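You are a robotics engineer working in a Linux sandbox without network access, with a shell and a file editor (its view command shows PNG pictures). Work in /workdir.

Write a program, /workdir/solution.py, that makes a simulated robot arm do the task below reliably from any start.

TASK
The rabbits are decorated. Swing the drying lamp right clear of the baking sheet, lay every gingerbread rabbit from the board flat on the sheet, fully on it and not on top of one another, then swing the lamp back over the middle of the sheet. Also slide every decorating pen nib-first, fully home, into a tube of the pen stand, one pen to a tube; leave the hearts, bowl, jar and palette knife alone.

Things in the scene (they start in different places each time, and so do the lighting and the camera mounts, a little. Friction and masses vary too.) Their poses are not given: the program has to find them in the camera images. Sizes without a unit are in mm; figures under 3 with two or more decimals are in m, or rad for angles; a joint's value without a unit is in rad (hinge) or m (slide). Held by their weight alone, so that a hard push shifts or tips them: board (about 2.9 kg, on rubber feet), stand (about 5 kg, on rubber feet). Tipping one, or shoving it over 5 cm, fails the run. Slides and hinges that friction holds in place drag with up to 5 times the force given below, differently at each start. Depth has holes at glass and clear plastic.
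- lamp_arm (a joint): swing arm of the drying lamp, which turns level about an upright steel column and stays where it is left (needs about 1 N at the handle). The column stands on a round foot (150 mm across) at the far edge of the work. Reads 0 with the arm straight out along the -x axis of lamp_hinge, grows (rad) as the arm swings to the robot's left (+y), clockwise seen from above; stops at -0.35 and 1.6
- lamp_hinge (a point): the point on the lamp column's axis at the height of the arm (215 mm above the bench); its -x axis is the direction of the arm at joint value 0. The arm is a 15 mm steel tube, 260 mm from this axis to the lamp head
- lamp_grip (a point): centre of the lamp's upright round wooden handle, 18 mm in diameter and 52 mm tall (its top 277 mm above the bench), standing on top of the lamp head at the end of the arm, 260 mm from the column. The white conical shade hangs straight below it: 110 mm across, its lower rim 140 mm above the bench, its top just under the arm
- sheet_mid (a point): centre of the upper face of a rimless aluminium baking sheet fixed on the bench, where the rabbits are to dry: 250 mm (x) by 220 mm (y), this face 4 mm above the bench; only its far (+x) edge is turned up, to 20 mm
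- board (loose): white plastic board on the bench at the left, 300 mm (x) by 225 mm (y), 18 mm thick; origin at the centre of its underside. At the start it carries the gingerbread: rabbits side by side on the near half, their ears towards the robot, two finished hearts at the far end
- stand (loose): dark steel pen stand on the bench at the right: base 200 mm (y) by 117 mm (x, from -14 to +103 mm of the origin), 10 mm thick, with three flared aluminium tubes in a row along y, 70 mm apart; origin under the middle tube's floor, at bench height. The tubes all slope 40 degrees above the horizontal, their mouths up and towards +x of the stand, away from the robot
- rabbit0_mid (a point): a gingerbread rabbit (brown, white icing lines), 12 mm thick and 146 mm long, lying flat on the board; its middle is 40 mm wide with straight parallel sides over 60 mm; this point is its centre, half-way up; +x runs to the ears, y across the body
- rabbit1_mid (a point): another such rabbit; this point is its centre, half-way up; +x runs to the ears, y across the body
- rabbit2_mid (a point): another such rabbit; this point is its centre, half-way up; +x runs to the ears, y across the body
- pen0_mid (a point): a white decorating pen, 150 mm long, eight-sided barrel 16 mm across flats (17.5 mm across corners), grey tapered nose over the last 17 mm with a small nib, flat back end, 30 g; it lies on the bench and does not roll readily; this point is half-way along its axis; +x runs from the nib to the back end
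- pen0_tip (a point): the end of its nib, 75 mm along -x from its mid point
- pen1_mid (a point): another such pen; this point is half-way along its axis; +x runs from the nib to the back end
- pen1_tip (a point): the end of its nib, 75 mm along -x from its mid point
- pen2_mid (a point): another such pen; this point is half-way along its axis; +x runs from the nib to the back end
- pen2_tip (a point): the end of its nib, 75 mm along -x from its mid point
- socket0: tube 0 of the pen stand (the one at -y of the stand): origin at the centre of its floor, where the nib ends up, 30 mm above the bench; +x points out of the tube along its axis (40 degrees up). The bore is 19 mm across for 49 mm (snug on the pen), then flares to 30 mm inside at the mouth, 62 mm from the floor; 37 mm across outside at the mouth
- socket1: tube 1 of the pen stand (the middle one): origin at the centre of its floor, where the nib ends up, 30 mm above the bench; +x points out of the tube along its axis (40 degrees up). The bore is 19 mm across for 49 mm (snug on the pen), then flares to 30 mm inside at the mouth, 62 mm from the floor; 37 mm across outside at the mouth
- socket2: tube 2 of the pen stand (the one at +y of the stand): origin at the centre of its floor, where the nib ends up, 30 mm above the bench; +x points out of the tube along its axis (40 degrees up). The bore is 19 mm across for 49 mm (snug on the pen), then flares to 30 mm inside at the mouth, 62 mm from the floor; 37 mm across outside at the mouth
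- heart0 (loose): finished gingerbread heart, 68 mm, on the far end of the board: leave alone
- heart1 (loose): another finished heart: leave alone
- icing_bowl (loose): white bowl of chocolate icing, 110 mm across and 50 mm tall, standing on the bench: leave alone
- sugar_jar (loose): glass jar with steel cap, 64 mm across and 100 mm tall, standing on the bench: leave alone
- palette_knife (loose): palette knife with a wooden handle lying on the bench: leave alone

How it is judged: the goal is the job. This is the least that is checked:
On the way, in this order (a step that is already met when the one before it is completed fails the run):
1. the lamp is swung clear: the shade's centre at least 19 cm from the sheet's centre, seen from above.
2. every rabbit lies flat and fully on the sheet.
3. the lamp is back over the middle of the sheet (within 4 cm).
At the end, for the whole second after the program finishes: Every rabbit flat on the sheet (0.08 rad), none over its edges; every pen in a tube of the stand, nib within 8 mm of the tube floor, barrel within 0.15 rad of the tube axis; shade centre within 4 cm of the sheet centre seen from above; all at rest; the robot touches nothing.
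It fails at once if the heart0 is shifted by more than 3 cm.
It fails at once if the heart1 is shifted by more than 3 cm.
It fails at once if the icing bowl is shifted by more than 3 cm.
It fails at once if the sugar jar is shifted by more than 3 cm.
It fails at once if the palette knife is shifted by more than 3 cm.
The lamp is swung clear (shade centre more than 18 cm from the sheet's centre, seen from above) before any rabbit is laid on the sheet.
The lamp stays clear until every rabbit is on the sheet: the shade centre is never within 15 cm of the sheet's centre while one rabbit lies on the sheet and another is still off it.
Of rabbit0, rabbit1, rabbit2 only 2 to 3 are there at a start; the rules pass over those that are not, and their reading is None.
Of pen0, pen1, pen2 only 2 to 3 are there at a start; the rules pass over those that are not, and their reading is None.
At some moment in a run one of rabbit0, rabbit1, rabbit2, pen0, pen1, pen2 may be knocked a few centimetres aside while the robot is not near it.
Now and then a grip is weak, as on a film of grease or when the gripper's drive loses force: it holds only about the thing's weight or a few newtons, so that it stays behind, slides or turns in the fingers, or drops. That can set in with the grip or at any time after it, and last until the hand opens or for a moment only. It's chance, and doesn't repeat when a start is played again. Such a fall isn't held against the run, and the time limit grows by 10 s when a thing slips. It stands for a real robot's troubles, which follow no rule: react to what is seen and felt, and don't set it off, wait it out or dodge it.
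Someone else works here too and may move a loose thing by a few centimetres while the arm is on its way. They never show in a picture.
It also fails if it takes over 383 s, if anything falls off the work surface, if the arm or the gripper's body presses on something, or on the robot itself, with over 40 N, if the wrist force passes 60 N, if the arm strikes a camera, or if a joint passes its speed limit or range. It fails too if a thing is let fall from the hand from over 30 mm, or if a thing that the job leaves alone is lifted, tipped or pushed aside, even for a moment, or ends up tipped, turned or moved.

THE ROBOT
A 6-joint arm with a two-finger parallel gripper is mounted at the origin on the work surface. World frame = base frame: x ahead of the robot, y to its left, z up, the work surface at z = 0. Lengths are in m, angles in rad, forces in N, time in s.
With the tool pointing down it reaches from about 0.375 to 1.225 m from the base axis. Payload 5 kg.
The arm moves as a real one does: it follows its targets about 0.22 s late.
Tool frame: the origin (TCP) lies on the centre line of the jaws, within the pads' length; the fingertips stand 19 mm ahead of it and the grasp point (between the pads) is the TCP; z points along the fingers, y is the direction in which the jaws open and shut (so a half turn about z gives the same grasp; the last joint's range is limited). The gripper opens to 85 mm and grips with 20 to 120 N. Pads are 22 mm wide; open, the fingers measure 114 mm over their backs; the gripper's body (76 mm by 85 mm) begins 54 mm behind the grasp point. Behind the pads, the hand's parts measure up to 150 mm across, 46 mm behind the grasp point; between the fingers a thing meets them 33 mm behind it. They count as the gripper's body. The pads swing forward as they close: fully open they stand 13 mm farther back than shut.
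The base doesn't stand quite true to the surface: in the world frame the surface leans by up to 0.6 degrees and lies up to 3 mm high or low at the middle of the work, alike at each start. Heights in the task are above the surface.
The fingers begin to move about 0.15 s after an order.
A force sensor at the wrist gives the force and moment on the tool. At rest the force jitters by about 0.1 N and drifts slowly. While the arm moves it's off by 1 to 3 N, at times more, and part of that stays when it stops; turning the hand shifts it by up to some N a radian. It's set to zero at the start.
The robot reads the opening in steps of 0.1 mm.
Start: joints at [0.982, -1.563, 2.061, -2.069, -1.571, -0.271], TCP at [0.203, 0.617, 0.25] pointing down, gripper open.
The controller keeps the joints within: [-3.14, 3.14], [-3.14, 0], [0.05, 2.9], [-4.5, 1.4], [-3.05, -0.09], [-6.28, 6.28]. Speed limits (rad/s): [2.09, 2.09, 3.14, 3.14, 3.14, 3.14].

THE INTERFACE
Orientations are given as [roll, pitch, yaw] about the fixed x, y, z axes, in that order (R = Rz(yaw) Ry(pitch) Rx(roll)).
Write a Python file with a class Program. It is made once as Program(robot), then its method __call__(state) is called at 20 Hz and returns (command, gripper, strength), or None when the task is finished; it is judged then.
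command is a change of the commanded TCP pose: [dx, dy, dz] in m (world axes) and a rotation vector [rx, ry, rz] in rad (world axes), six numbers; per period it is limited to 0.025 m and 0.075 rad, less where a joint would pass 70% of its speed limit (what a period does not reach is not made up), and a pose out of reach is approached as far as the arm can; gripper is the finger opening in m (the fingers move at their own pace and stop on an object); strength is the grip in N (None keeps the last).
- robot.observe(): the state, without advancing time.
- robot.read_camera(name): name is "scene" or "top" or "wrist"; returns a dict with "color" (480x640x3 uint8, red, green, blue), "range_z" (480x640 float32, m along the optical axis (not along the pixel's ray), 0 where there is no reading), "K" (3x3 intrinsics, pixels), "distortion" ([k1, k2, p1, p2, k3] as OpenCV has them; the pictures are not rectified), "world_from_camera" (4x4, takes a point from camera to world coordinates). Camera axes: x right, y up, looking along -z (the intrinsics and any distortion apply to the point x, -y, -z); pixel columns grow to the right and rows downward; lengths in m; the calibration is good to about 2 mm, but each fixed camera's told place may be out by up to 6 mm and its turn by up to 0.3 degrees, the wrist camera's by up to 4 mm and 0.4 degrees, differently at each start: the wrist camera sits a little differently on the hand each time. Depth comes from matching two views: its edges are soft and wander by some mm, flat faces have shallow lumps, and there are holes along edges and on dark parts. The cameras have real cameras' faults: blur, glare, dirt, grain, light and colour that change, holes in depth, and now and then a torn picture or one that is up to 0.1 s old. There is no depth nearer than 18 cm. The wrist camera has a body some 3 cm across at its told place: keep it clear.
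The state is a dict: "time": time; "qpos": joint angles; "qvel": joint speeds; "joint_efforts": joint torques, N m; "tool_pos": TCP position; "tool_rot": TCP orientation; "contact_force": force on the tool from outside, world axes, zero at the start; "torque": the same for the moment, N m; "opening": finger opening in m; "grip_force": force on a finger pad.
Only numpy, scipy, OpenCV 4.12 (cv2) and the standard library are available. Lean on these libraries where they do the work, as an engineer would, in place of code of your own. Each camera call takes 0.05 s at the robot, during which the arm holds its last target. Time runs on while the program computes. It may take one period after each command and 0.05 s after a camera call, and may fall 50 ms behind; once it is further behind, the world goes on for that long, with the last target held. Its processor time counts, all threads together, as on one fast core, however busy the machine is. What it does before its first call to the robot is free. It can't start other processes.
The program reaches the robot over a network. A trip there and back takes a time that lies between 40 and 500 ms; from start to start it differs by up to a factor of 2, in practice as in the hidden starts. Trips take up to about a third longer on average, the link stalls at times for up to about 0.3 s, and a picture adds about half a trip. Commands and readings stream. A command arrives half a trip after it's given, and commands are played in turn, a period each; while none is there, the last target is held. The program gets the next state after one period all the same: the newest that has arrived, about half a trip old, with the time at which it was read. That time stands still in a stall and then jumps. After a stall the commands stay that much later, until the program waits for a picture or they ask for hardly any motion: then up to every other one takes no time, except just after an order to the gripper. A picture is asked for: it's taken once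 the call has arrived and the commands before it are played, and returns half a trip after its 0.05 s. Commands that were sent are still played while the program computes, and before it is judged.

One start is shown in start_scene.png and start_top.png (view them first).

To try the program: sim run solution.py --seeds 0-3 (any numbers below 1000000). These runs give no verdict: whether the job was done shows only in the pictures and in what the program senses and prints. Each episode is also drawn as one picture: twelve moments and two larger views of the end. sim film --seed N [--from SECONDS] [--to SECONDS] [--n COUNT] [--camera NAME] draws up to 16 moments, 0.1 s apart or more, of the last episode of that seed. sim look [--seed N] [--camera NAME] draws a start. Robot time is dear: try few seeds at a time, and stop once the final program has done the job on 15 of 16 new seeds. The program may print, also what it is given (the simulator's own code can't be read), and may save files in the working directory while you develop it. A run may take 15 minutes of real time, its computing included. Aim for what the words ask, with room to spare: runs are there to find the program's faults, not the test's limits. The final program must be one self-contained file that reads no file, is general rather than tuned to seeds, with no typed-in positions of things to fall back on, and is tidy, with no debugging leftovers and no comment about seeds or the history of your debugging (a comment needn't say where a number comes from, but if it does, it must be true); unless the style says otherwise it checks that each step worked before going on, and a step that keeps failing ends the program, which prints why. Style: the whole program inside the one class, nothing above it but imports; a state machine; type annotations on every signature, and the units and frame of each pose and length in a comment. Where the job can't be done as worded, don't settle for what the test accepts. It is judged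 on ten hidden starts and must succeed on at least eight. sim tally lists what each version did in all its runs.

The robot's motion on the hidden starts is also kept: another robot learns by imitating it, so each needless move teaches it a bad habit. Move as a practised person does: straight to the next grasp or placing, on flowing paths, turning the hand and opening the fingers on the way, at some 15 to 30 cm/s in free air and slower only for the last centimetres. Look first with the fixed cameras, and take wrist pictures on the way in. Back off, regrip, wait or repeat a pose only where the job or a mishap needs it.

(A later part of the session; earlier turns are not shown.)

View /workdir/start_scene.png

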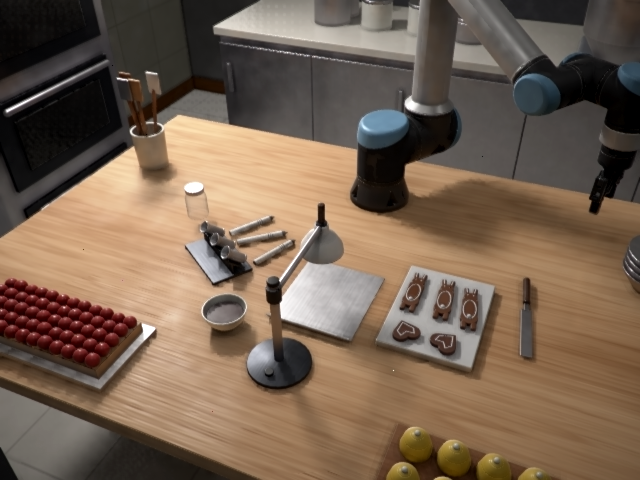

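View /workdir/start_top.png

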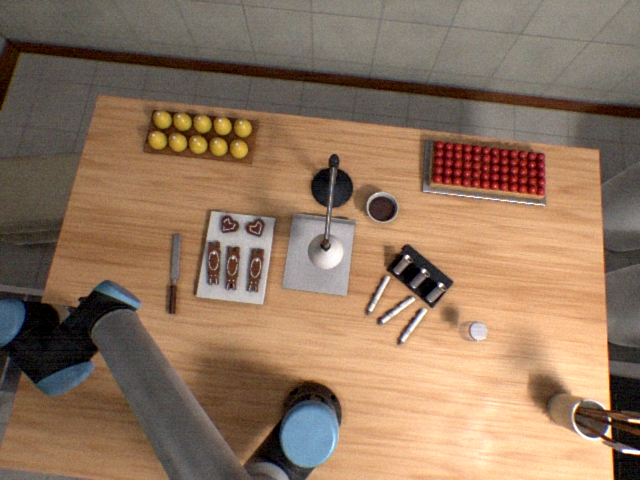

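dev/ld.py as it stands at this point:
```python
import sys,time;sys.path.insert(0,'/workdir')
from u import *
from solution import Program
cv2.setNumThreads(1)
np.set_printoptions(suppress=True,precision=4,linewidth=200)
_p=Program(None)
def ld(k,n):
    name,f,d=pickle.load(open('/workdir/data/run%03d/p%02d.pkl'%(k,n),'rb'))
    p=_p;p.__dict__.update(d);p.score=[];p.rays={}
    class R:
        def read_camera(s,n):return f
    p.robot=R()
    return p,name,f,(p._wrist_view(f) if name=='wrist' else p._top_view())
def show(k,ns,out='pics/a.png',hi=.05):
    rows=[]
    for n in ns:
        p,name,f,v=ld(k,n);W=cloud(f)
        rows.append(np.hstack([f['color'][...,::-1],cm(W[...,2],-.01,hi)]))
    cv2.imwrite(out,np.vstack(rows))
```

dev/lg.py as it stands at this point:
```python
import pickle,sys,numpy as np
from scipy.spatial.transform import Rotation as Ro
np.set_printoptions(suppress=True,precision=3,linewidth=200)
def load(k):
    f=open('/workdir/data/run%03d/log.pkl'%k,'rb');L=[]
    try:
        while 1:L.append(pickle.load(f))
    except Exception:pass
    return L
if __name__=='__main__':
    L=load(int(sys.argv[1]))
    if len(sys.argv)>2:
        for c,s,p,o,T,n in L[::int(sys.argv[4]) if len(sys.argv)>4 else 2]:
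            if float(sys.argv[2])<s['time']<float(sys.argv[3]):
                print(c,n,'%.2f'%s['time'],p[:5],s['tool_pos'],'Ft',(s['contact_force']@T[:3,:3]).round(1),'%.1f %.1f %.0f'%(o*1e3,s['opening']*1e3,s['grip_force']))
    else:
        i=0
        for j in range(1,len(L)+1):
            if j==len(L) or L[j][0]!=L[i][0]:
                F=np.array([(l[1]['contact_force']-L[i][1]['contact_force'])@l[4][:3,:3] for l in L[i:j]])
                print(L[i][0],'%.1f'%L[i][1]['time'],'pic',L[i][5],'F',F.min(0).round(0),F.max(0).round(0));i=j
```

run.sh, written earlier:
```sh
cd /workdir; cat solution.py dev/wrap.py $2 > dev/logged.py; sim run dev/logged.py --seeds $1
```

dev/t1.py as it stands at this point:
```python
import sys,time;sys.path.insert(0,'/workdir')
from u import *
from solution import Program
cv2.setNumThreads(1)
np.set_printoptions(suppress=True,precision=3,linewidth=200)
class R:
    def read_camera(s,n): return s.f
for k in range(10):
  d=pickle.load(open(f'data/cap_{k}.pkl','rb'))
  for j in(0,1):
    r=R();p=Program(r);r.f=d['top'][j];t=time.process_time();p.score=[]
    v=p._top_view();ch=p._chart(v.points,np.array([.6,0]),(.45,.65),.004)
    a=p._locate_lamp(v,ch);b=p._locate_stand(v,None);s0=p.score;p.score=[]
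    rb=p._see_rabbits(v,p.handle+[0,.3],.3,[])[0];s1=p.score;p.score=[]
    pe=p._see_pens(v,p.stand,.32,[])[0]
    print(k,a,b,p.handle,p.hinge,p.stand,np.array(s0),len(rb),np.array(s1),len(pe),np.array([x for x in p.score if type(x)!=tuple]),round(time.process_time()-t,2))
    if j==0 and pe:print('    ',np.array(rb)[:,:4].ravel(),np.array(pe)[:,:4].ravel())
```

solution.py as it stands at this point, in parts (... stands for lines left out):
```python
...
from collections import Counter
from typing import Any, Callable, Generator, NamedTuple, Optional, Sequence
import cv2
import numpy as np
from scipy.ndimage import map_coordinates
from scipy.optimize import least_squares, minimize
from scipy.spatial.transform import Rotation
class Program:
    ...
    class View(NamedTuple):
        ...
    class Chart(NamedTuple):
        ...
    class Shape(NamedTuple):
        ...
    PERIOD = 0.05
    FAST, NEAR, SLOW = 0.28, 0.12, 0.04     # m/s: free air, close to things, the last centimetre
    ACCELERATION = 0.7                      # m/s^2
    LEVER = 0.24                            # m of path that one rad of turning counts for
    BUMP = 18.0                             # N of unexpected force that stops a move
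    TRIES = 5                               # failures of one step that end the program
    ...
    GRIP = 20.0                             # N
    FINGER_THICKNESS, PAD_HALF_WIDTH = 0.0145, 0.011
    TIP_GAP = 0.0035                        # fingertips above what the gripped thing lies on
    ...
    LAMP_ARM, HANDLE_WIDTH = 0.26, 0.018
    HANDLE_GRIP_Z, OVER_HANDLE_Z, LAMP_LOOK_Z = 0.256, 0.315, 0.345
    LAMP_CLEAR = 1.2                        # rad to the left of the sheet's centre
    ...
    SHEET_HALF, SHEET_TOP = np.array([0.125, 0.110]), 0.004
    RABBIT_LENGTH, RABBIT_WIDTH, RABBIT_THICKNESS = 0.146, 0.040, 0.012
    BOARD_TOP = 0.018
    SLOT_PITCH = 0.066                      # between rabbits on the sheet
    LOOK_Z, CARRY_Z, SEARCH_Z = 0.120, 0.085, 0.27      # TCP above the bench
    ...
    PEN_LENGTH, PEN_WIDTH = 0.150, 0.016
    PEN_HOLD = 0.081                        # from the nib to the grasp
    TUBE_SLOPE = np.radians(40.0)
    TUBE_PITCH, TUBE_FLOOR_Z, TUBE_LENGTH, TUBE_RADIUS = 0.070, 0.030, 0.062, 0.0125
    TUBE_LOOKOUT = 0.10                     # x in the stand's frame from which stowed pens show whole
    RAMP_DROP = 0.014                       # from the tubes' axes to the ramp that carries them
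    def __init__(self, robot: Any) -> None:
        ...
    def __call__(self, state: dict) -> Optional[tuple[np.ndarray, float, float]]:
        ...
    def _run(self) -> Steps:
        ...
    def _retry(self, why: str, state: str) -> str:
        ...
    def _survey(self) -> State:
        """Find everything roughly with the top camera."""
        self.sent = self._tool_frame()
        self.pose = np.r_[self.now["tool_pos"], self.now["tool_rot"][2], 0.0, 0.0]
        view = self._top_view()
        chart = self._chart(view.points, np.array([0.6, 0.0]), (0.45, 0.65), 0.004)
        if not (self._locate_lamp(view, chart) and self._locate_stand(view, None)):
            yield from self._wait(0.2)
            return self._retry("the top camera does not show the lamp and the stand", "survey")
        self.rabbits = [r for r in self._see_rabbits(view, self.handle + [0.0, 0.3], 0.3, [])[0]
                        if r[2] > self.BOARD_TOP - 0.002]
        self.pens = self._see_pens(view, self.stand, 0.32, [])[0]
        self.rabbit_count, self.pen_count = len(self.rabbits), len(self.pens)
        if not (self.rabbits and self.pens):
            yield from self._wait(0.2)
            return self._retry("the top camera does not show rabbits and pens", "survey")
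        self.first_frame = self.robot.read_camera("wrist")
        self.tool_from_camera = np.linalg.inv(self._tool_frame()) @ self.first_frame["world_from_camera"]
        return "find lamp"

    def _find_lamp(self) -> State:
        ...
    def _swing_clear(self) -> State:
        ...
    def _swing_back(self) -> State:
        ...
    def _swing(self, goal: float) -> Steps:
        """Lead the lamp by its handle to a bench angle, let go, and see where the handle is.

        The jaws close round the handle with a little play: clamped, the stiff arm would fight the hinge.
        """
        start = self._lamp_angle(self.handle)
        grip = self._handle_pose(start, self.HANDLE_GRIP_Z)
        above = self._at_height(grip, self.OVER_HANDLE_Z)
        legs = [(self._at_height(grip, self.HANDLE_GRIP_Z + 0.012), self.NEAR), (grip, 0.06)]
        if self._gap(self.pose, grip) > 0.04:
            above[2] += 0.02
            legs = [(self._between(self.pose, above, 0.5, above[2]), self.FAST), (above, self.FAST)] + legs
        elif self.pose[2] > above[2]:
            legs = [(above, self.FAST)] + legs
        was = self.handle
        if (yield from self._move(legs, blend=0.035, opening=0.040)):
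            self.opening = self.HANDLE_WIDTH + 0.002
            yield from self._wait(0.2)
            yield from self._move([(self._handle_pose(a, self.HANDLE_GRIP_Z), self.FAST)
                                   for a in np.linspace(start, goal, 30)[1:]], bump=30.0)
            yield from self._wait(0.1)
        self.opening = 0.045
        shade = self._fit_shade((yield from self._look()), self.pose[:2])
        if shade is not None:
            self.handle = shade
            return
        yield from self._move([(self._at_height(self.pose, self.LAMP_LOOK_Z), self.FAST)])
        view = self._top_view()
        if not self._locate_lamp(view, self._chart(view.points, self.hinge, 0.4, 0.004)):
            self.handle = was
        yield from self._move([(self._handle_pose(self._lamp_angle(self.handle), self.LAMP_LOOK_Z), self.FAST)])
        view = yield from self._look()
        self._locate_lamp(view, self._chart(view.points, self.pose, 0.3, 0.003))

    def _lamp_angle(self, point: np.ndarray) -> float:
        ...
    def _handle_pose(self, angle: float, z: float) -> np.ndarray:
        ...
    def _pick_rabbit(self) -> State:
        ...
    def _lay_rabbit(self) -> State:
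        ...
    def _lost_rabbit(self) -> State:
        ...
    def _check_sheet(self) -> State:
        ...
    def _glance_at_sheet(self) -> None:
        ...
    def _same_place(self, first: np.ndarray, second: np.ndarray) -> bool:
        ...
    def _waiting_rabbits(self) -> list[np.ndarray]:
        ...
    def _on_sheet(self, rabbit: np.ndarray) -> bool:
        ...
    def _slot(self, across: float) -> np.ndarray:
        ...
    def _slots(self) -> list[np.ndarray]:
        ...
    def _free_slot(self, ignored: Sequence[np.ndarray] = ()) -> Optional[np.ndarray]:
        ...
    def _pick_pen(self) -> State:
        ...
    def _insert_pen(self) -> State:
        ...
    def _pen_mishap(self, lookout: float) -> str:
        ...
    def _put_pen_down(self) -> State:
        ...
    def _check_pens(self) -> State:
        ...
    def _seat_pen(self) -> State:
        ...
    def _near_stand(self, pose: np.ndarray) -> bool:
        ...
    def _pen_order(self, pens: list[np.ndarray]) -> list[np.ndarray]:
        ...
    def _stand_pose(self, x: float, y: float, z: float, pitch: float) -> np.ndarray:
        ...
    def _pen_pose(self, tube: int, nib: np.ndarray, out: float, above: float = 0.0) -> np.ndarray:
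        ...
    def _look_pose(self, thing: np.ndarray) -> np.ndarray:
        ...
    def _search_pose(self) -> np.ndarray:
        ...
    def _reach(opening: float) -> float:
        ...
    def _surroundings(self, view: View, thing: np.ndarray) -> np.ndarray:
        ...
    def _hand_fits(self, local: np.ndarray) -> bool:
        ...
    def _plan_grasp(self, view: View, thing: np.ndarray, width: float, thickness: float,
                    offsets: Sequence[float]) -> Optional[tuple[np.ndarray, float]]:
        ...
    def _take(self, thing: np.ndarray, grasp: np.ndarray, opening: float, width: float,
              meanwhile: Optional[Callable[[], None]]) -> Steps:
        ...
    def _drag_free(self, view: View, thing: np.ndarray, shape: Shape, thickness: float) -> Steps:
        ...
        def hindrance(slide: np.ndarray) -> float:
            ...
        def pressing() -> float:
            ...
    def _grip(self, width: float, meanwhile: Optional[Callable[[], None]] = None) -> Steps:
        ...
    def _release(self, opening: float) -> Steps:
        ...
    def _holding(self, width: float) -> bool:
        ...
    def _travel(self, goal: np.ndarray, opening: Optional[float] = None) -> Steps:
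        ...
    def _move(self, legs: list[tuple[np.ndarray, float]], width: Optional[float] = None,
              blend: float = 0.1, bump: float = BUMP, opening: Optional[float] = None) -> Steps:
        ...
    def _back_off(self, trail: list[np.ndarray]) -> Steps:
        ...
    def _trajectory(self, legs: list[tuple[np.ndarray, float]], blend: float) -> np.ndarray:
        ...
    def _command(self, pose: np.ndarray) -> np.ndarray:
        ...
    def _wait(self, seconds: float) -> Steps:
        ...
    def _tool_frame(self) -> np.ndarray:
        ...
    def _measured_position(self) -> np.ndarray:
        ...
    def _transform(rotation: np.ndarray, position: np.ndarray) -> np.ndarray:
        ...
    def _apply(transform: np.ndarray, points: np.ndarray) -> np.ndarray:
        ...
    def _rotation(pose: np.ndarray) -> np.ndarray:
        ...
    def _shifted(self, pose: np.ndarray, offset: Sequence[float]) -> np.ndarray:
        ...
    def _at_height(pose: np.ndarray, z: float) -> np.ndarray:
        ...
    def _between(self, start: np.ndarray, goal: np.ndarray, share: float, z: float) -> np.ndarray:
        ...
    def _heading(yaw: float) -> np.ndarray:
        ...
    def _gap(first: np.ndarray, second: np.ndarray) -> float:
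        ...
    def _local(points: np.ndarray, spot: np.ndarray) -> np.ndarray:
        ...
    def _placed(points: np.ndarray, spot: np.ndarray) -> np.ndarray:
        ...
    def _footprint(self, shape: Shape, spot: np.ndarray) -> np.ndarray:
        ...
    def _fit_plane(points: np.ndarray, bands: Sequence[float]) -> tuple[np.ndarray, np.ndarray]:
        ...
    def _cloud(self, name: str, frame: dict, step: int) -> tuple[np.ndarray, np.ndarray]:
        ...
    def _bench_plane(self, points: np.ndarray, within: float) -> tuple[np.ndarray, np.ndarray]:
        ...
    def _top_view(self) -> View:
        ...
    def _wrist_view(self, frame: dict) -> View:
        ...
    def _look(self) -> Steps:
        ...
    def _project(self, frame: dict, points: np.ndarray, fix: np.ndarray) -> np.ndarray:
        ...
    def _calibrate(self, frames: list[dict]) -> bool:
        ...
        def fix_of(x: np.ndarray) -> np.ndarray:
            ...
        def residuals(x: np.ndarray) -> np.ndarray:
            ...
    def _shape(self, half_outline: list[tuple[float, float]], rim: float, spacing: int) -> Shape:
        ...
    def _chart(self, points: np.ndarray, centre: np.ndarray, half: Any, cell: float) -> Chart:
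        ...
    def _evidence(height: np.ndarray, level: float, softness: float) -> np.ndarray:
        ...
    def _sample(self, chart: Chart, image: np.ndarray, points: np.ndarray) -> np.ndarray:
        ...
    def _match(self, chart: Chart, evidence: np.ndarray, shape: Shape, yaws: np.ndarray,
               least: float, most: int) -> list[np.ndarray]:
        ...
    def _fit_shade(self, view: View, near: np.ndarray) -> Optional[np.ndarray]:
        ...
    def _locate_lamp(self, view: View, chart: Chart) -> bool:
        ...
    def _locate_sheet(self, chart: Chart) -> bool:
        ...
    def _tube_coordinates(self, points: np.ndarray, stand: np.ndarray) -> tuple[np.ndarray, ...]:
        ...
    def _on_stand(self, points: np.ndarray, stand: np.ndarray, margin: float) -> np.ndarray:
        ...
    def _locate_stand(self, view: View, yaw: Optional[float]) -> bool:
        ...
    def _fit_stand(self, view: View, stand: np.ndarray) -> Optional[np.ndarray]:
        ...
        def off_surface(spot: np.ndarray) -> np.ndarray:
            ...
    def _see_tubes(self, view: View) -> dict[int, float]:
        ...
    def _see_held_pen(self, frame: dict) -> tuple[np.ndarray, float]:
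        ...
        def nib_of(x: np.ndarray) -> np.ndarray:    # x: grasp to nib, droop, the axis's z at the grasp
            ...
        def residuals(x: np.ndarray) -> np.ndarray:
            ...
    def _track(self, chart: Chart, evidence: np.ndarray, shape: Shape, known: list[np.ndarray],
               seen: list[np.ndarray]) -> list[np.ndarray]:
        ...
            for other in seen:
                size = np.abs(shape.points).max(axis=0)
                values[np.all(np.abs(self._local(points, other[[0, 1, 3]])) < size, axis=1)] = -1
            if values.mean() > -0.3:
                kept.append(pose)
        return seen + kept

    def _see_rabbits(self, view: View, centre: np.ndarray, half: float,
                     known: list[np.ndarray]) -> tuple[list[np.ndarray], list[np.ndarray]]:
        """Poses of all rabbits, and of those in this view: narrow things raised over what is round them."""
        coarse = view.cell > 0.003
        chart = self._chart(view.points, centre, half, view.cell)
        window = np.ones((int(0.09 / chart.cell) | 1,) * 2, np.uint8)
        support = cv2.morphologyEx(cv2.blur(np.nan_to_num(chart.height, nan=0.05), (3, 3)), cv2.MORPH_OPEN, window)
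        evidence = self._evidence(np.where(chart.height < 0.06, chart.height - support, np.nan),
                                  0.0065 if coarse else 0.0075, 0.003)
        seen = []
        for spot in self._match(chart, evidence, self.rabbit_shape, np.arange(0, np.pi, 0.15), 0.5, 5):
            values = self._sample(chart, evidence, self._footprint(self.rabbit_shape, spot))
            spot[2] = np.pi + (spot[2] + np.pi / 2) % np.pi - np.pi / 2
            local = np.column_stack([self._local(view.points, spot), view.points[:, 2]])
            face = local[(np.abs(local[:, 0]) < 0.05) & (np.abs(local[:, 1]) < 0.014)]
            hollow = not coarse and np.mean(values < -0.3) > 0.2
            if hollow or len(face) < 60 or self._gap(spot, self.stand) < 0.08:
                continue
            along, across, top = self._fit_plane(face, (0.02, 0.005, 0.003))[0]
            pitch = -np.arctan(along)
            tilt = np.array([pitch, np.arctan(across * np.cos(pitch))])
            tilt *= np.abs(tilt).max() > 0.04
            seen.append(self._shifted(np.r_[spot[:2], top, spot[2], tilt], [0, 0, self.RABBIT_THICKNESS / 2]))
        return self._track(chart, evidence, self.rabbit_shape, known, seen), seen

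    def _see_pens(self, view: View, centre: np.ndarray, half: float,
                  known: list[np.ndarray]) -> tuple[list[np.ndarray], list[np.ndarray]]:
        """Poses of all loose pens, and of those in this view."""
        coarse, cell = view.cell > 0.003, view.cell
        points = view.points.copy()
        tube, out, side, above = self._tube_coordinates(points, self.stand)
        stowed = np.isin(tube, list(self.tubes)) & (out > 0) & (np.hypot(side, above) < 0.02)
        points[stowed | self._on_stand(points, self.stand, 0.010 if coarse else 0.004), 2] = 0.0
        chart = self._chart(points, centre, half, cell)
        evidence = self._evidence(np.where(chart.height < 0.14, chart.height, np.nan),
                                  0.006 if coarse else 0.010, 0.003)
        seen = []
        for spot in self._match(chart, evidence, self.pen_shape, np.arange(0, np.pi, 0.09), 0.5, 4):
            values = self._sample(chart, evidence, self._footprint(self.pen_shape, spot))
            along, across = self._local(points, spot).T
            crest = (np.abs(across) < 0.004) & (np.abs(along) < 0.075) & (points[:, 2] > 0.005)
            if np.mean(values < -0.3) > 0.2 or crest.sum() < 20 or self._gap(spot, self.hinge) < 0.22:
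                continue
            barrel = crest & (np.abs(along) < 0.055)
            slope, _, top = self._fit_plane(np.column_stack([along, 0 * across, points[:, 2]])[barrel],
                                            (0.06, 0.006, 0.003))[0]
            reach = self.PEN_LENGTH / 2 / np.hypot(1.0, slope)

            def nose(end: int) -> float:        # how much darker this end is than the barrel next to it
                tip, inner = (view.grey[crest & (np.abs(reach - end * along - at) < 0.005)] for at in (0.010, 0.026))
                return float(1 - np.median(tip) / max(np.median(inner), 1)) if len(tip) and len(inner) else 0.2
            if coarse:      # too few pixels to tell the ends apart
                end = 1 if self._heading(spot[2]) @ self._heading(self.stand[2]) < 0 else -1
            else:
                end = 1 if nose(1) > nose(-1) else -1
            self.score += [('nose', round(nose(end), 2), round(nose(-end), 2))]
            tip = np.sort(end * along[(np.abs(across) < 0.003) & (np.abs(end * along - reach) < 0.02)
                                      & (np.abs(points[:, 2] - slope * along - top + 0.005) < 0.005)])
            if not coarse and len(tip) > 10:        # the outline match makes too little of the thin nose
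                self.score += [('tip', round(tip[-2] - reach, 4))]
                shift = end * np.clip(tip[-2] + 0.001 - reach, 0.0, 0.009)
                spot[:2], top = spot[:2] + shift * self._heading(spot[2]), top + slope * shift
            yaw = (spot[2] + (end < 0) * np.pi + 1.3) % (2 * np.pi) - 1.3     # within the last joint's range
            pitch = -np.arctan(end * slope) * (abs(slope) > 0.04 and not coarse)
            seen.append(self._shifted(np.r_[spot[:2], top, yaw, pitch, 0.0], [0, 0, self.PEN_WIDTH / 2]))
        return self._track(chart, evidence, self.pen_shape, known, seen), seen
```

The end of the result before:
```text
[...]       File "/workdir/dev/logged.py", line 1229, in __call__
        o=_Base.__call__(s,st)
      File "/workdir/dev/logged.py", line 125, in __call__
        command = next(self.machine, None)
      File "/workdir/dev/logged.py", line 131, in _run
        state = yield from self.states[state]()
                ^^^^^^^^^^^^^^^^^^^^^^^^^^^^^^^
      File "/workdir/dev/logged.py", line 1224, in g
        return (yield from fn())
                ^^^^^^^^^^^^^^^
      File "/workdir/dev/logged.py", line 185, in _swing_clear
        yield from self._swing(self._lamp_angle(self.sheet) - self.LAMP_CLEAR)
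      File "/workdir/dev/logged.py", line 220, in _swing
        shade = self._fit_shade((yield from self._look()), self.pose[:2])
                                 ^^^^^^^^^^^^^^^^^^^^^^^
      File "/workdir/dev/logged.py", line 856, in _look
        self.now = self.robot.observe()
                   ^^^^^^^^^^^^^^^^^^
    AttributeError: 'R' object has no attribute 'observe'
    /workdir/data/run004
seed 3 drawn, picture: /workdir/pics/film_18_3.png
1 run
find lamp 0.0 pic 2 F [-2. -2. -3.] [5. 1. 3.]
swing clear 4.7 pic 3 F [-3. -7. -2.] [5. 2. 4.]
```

```bash
cd /workdir; wc -l solution.py; grep -n "    def " solution.py | awk '{print $3}' | cut -d'(' -f1 | sort | uniq -d; python3 - <<'E'
s=open('solution.py').read()
a=s.index('    def _see_rabbits(');b=s.index('        seen = []',a)
s=s[:a]+'''    def _rough_rabbits(self, view: View, centre: np.ndarray, half: float, support: float) -> list[np.ndarray]:
        """Poses of the rabbits that the top camera shows lying flat on a face support m above the bench."""
        chart = self._chart(view.points, centre, half, view.cell)
        z = support + self.RABBIT_THICKNESS / 2
        evidence = self._evidence(np.where(chart.height < 0.06, chart.height, np.nan), z, 0.003)
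        return [np.r_[spot[:2], z, self._ears_near(spot[2]), 0.0, 0.0]
                for spot in self._match(chart, evidence, self.rabbit_shape, np.arange(0, np.pi, 0.15), 0.5, 3)]

    @staticmethod
    def _ears_near(yaw: float) -> float:
        """Of a rabbit's two hand yaws, the one with the camera on the robot's side."""
        return np.pi / 2 + (yaw + np.pi / 2) % np.pi

    def _see_rabbits(self, view: View, centre: np.ndarray, half: float,
                     known: list[np.ndarray]) -> tuple[list[np.ndarray], list[np.ndarray]]:
        """Poses of all rabbits, and of those in this wrist view: narrow things raised over what is round them."""
        chart = self._chart(view.points, centre, half, view.cell)
        window = np.ones((int(0.09 / chart.cell) | 1,) * 2, np.uint8)
        support = cv2.morphologyEx(cv2.blur(np.nan_to_num(chart.height, nan=0.05), (3, 3)), cv2.MORPH_OPEN, window)
        evidence = self._evidence(np.where(chart.height < 0.06, chart.height - support, np.nan), 0.0075, 0.003)
'''+s[b:]
s=s.replace("spot[2] = np.pi + (spot[2] + np.pi / 2) % np.pi - np.pi / 2","spot[2] = self._ears_near(spot[2])")
s=s.replace('''            hollow = not coarse and np.mean(values < -0.3) > 0.2
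            if hollow or len(face)''','''            if np.mean(values < -0.3) > 0.2 or len(face)''')
s=s.replace('''[r for r in self._see_rabbits(view, self.handle + [0.0, 0.3], 0.3, [])[0]
                        if r[2] > self.BOARD_TOP - 0.002]''','''self._rough_rabbits(view, self.handle + [0.0, 0.3], 0.3, self.BOARD_TOP)''')
s=s.replace('''            view = self._top_view()
            seen = self._see_rabbits(view, self.sheet, 0.2, [])[0]''','''            seen = self._rough_rabbits(self._top_view(), self.sheet, 0.15, self.SHEET_TOP)''')
s=s.replace("np.arange(0, np.pi, 0.09), 0.5, 4)","np.arange(0, np.pi, 0.09), 0.55 if coarse else 0.5, 5)")
s=s.replace("_ears_near","_rabbit_yaw")
open('solution.py','w').write(s)
s=open('dev/t1.py').read().replace("p._see_rabbits(v,p.handle+[0,.3],.3,[])[0]","p._rough_rabbits(v,p.handle+[0,.3],.3,.018)");open('dev/t1.py','w').write(s)
s=open('dev/wrap.py').read().replace("        class R:\n","        class R:\n            def observe(r): return robot.observe()\n");open('dev/wrap.py','w').write(s)
E
python3 dev/t1.py | grep -E "True|False" | cut -c85-200
python3 - <<'E'
import sys,glob;sys.path.insert(0,'dev')
from ld import *
for k in (2,3):
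  for n in range(3,len(glob.glob('data/run%03d/p*'%k))):
    p,name,f,v=ld(k,n)
    if name=='top':
        p._glance_at_sheet();print(p.sheet_changed,np.array(p.score),[np.array(r[:4]) for r in p._rough_rabbits(v,p.sheet,.15,.004)],[r[:2] for r in p.rabbits if p._on_sheet(r)])
E
bash dev/run.sh 3 dev/force_drag.py; python3 dev/lg.py 5
```

```text
1206 solution.py
residuals
0.96] 3 [0.72 0.69 0.67] 2 [0.65 0.63 0.45] 0.67
0.97] 3 [0.74 0.67 0.7 ] 2 [0.68 0.65 0.48] 0.64
0.98] 3 [0.72 0.7  0.62] 3 [0.7  0.68 0.67] 0.62
0.98] 3 [0.68 0.67 0.67] 3 [0.7  0.66 0.64] 0.61
0.96] 3 [0.69 0.69 0.64] 2 [0.72 0.73 0.51] 0.63
0.97] 3 [0.67 0.65 0.65] 2 [0.7  0.69 0.53] 0.63
8 0.98] 3 [0.7  0.73 0.73] 3 [0.71 0.7  0.65] 0.66
7 0.97] 3 [0.7  0.71 0.67] 3 [0.7  0.74 0.62] 0.63
0.97] 2 [0.72 0.7  0.4 ] 3 [0.72 0.7  0.64] 0.66
0.96] 2 [0.73 0.63 0.38] 3 [0.69 0.71 0.67] 0.6
7 0.97] 3 [0.65 0.64 0.69] 3 [0.72 0.7  0.59] 0.62
7 0.96] 3 [0.66 0.66 0.7 ] 3 [0.73 0.7  0.63] 0.61
0.97] 2 [0.68 0.64 0.42] 2 [0.69 0.63 0.43] 0.62
0.97] 2 [0.66 0.65 0.38] 2 [0.69 0.71 0.48 0.45] 0.62
0.96] 3 [0.7  0.68 0.7 ] 2 [0.72 0.68] 0.63
0.98] 3 [0.73 0.66 0.6 ] 2 [0.67 0.66] 0.65
0.97] 3 [0.71 0.69 0.68] 3 [0.72 0.67 0.66 0.48] 0.66
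0.96] 3 [0.68 0.65 0.57] 3 [0.66 0.69 0.63 0.44] 0.62
0.97] 3 [0.73 0.69 0.68] 3 [0.71 0.67 0.69 0.48] 0.65
8] 3 [0.71 0.71 0.67] 3 [0.68 0.69 0.67 0.47] 0.65
False [0.68] [array([ 0.488, -0.04 ,  0.01 ,  3.061])] [array([ 0.4891, -0.0395])]
False [0.71 0.67] [array([ 0.4862, -0.0405,  0.01  ,  3.0646]), array([0.4893, 0.0264, 0.01  , 3.0969])] [array([ 0.4891, -0.0395]), array([0.4936, 0.0264])]
False [0.72 0.67 0.64] [array([ 0.4871, -0.0393,  0.01  ,  3.0602]), array([0.4983, 0.0917, 0.01  , 3.0773]), array([0.4905, 0.0272, 0.01  , 3.1301])] [array([ 0.4891, -0.0395]), array([0.4936, 0.0264]), array([0.4982, 0.0922])]
False [0.71] [array([ 0.496 , -0.0286,  0.01  ,  3.2021])] [array([ 0.4993, -0.0293])]
False [0.69 0.68] [array([ 0.4997, -0.0294,  0.01  ,  3.1885]), array([0.4994, 0.0369, 0.01  , 3.1833])] [array([ 0.4993, -0.0293]), array([0.4962, 0.0366])]
seed 3: ran (55.16 s, 0.78 s of it while the program computed)
  peaks (forces smoothed over 0.04 s; joint_speed as a share of its limit): {'wrist_N': 19.47, 'joint_speed': 0.41}; upsets: ['pen2 knocked at 34.5 s']
  printed:
    /workdir/data/run005
    drag from [0.44  0.253 0.024 3.049 0.    0.   ]
    to [0.438 0.228 0.024 3.049 0.    0.   ]
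    18.7 s: no room for the fingers beside a rabbit
    take [ 0.438  0.226  0.024  3.011  0.    -0.   ]
    take [ 0.445  0.323  0.024  3.267  0.    -0.   ]
    take [ 0.454  0.389  0.024  2.948  0.    -0.   ]
    drag from [ 0.484 -0.056  0.008  0.048 -0.     0.   ]
    to [ 0.549 -0.053  0.008  0.048 -0.     0.   ]
    50.3 s: no room for the fingers beside a pen
    51.4 s: a pen is not where it was expected
    51.9 s: a pen is not where it was expected
    52.4 s: a pen is not where it was expected
    52.9 s: a pen is not where it was expected
    gave up (a pen is not where it was expected, 5 times) at 53.7 s
seed 3 drawn, picture: /workdir/pics/film_19_3.png
1 run
find lamp 0.0 pic 2 F [-2. -2. -3.] [5. 1. 3.]
swing clear 4.7 pic 3 F [-3. -6. -1.] [4. 2. 3.]
pick rabbit 8.7 pic 4 F [ -1.   0. -15.] [4. 6. 3.]
lay rabbit 21.3 pic 6 F [-6. -2. -2.] [ 0.  4. 18.]
pick rabbit 23.9 pic 6 F [ -2.  -4. -15.] [4. 1. 2.]
lay rabbit 27.8 pic 8 F [-6. -0. -2.] [ 1.  4. 18.]
pick rabbit 30.5 pic 8 F [ -2.  -2. -14.] [3. 2. 3.]
lay rabbit 34.4 pic 10 F [-6. -2. -1.] [ 0.  4. 16.]
pick pen 37.1 pic 10 F [-2. -2. -8.] [4. 3. 2.]
```

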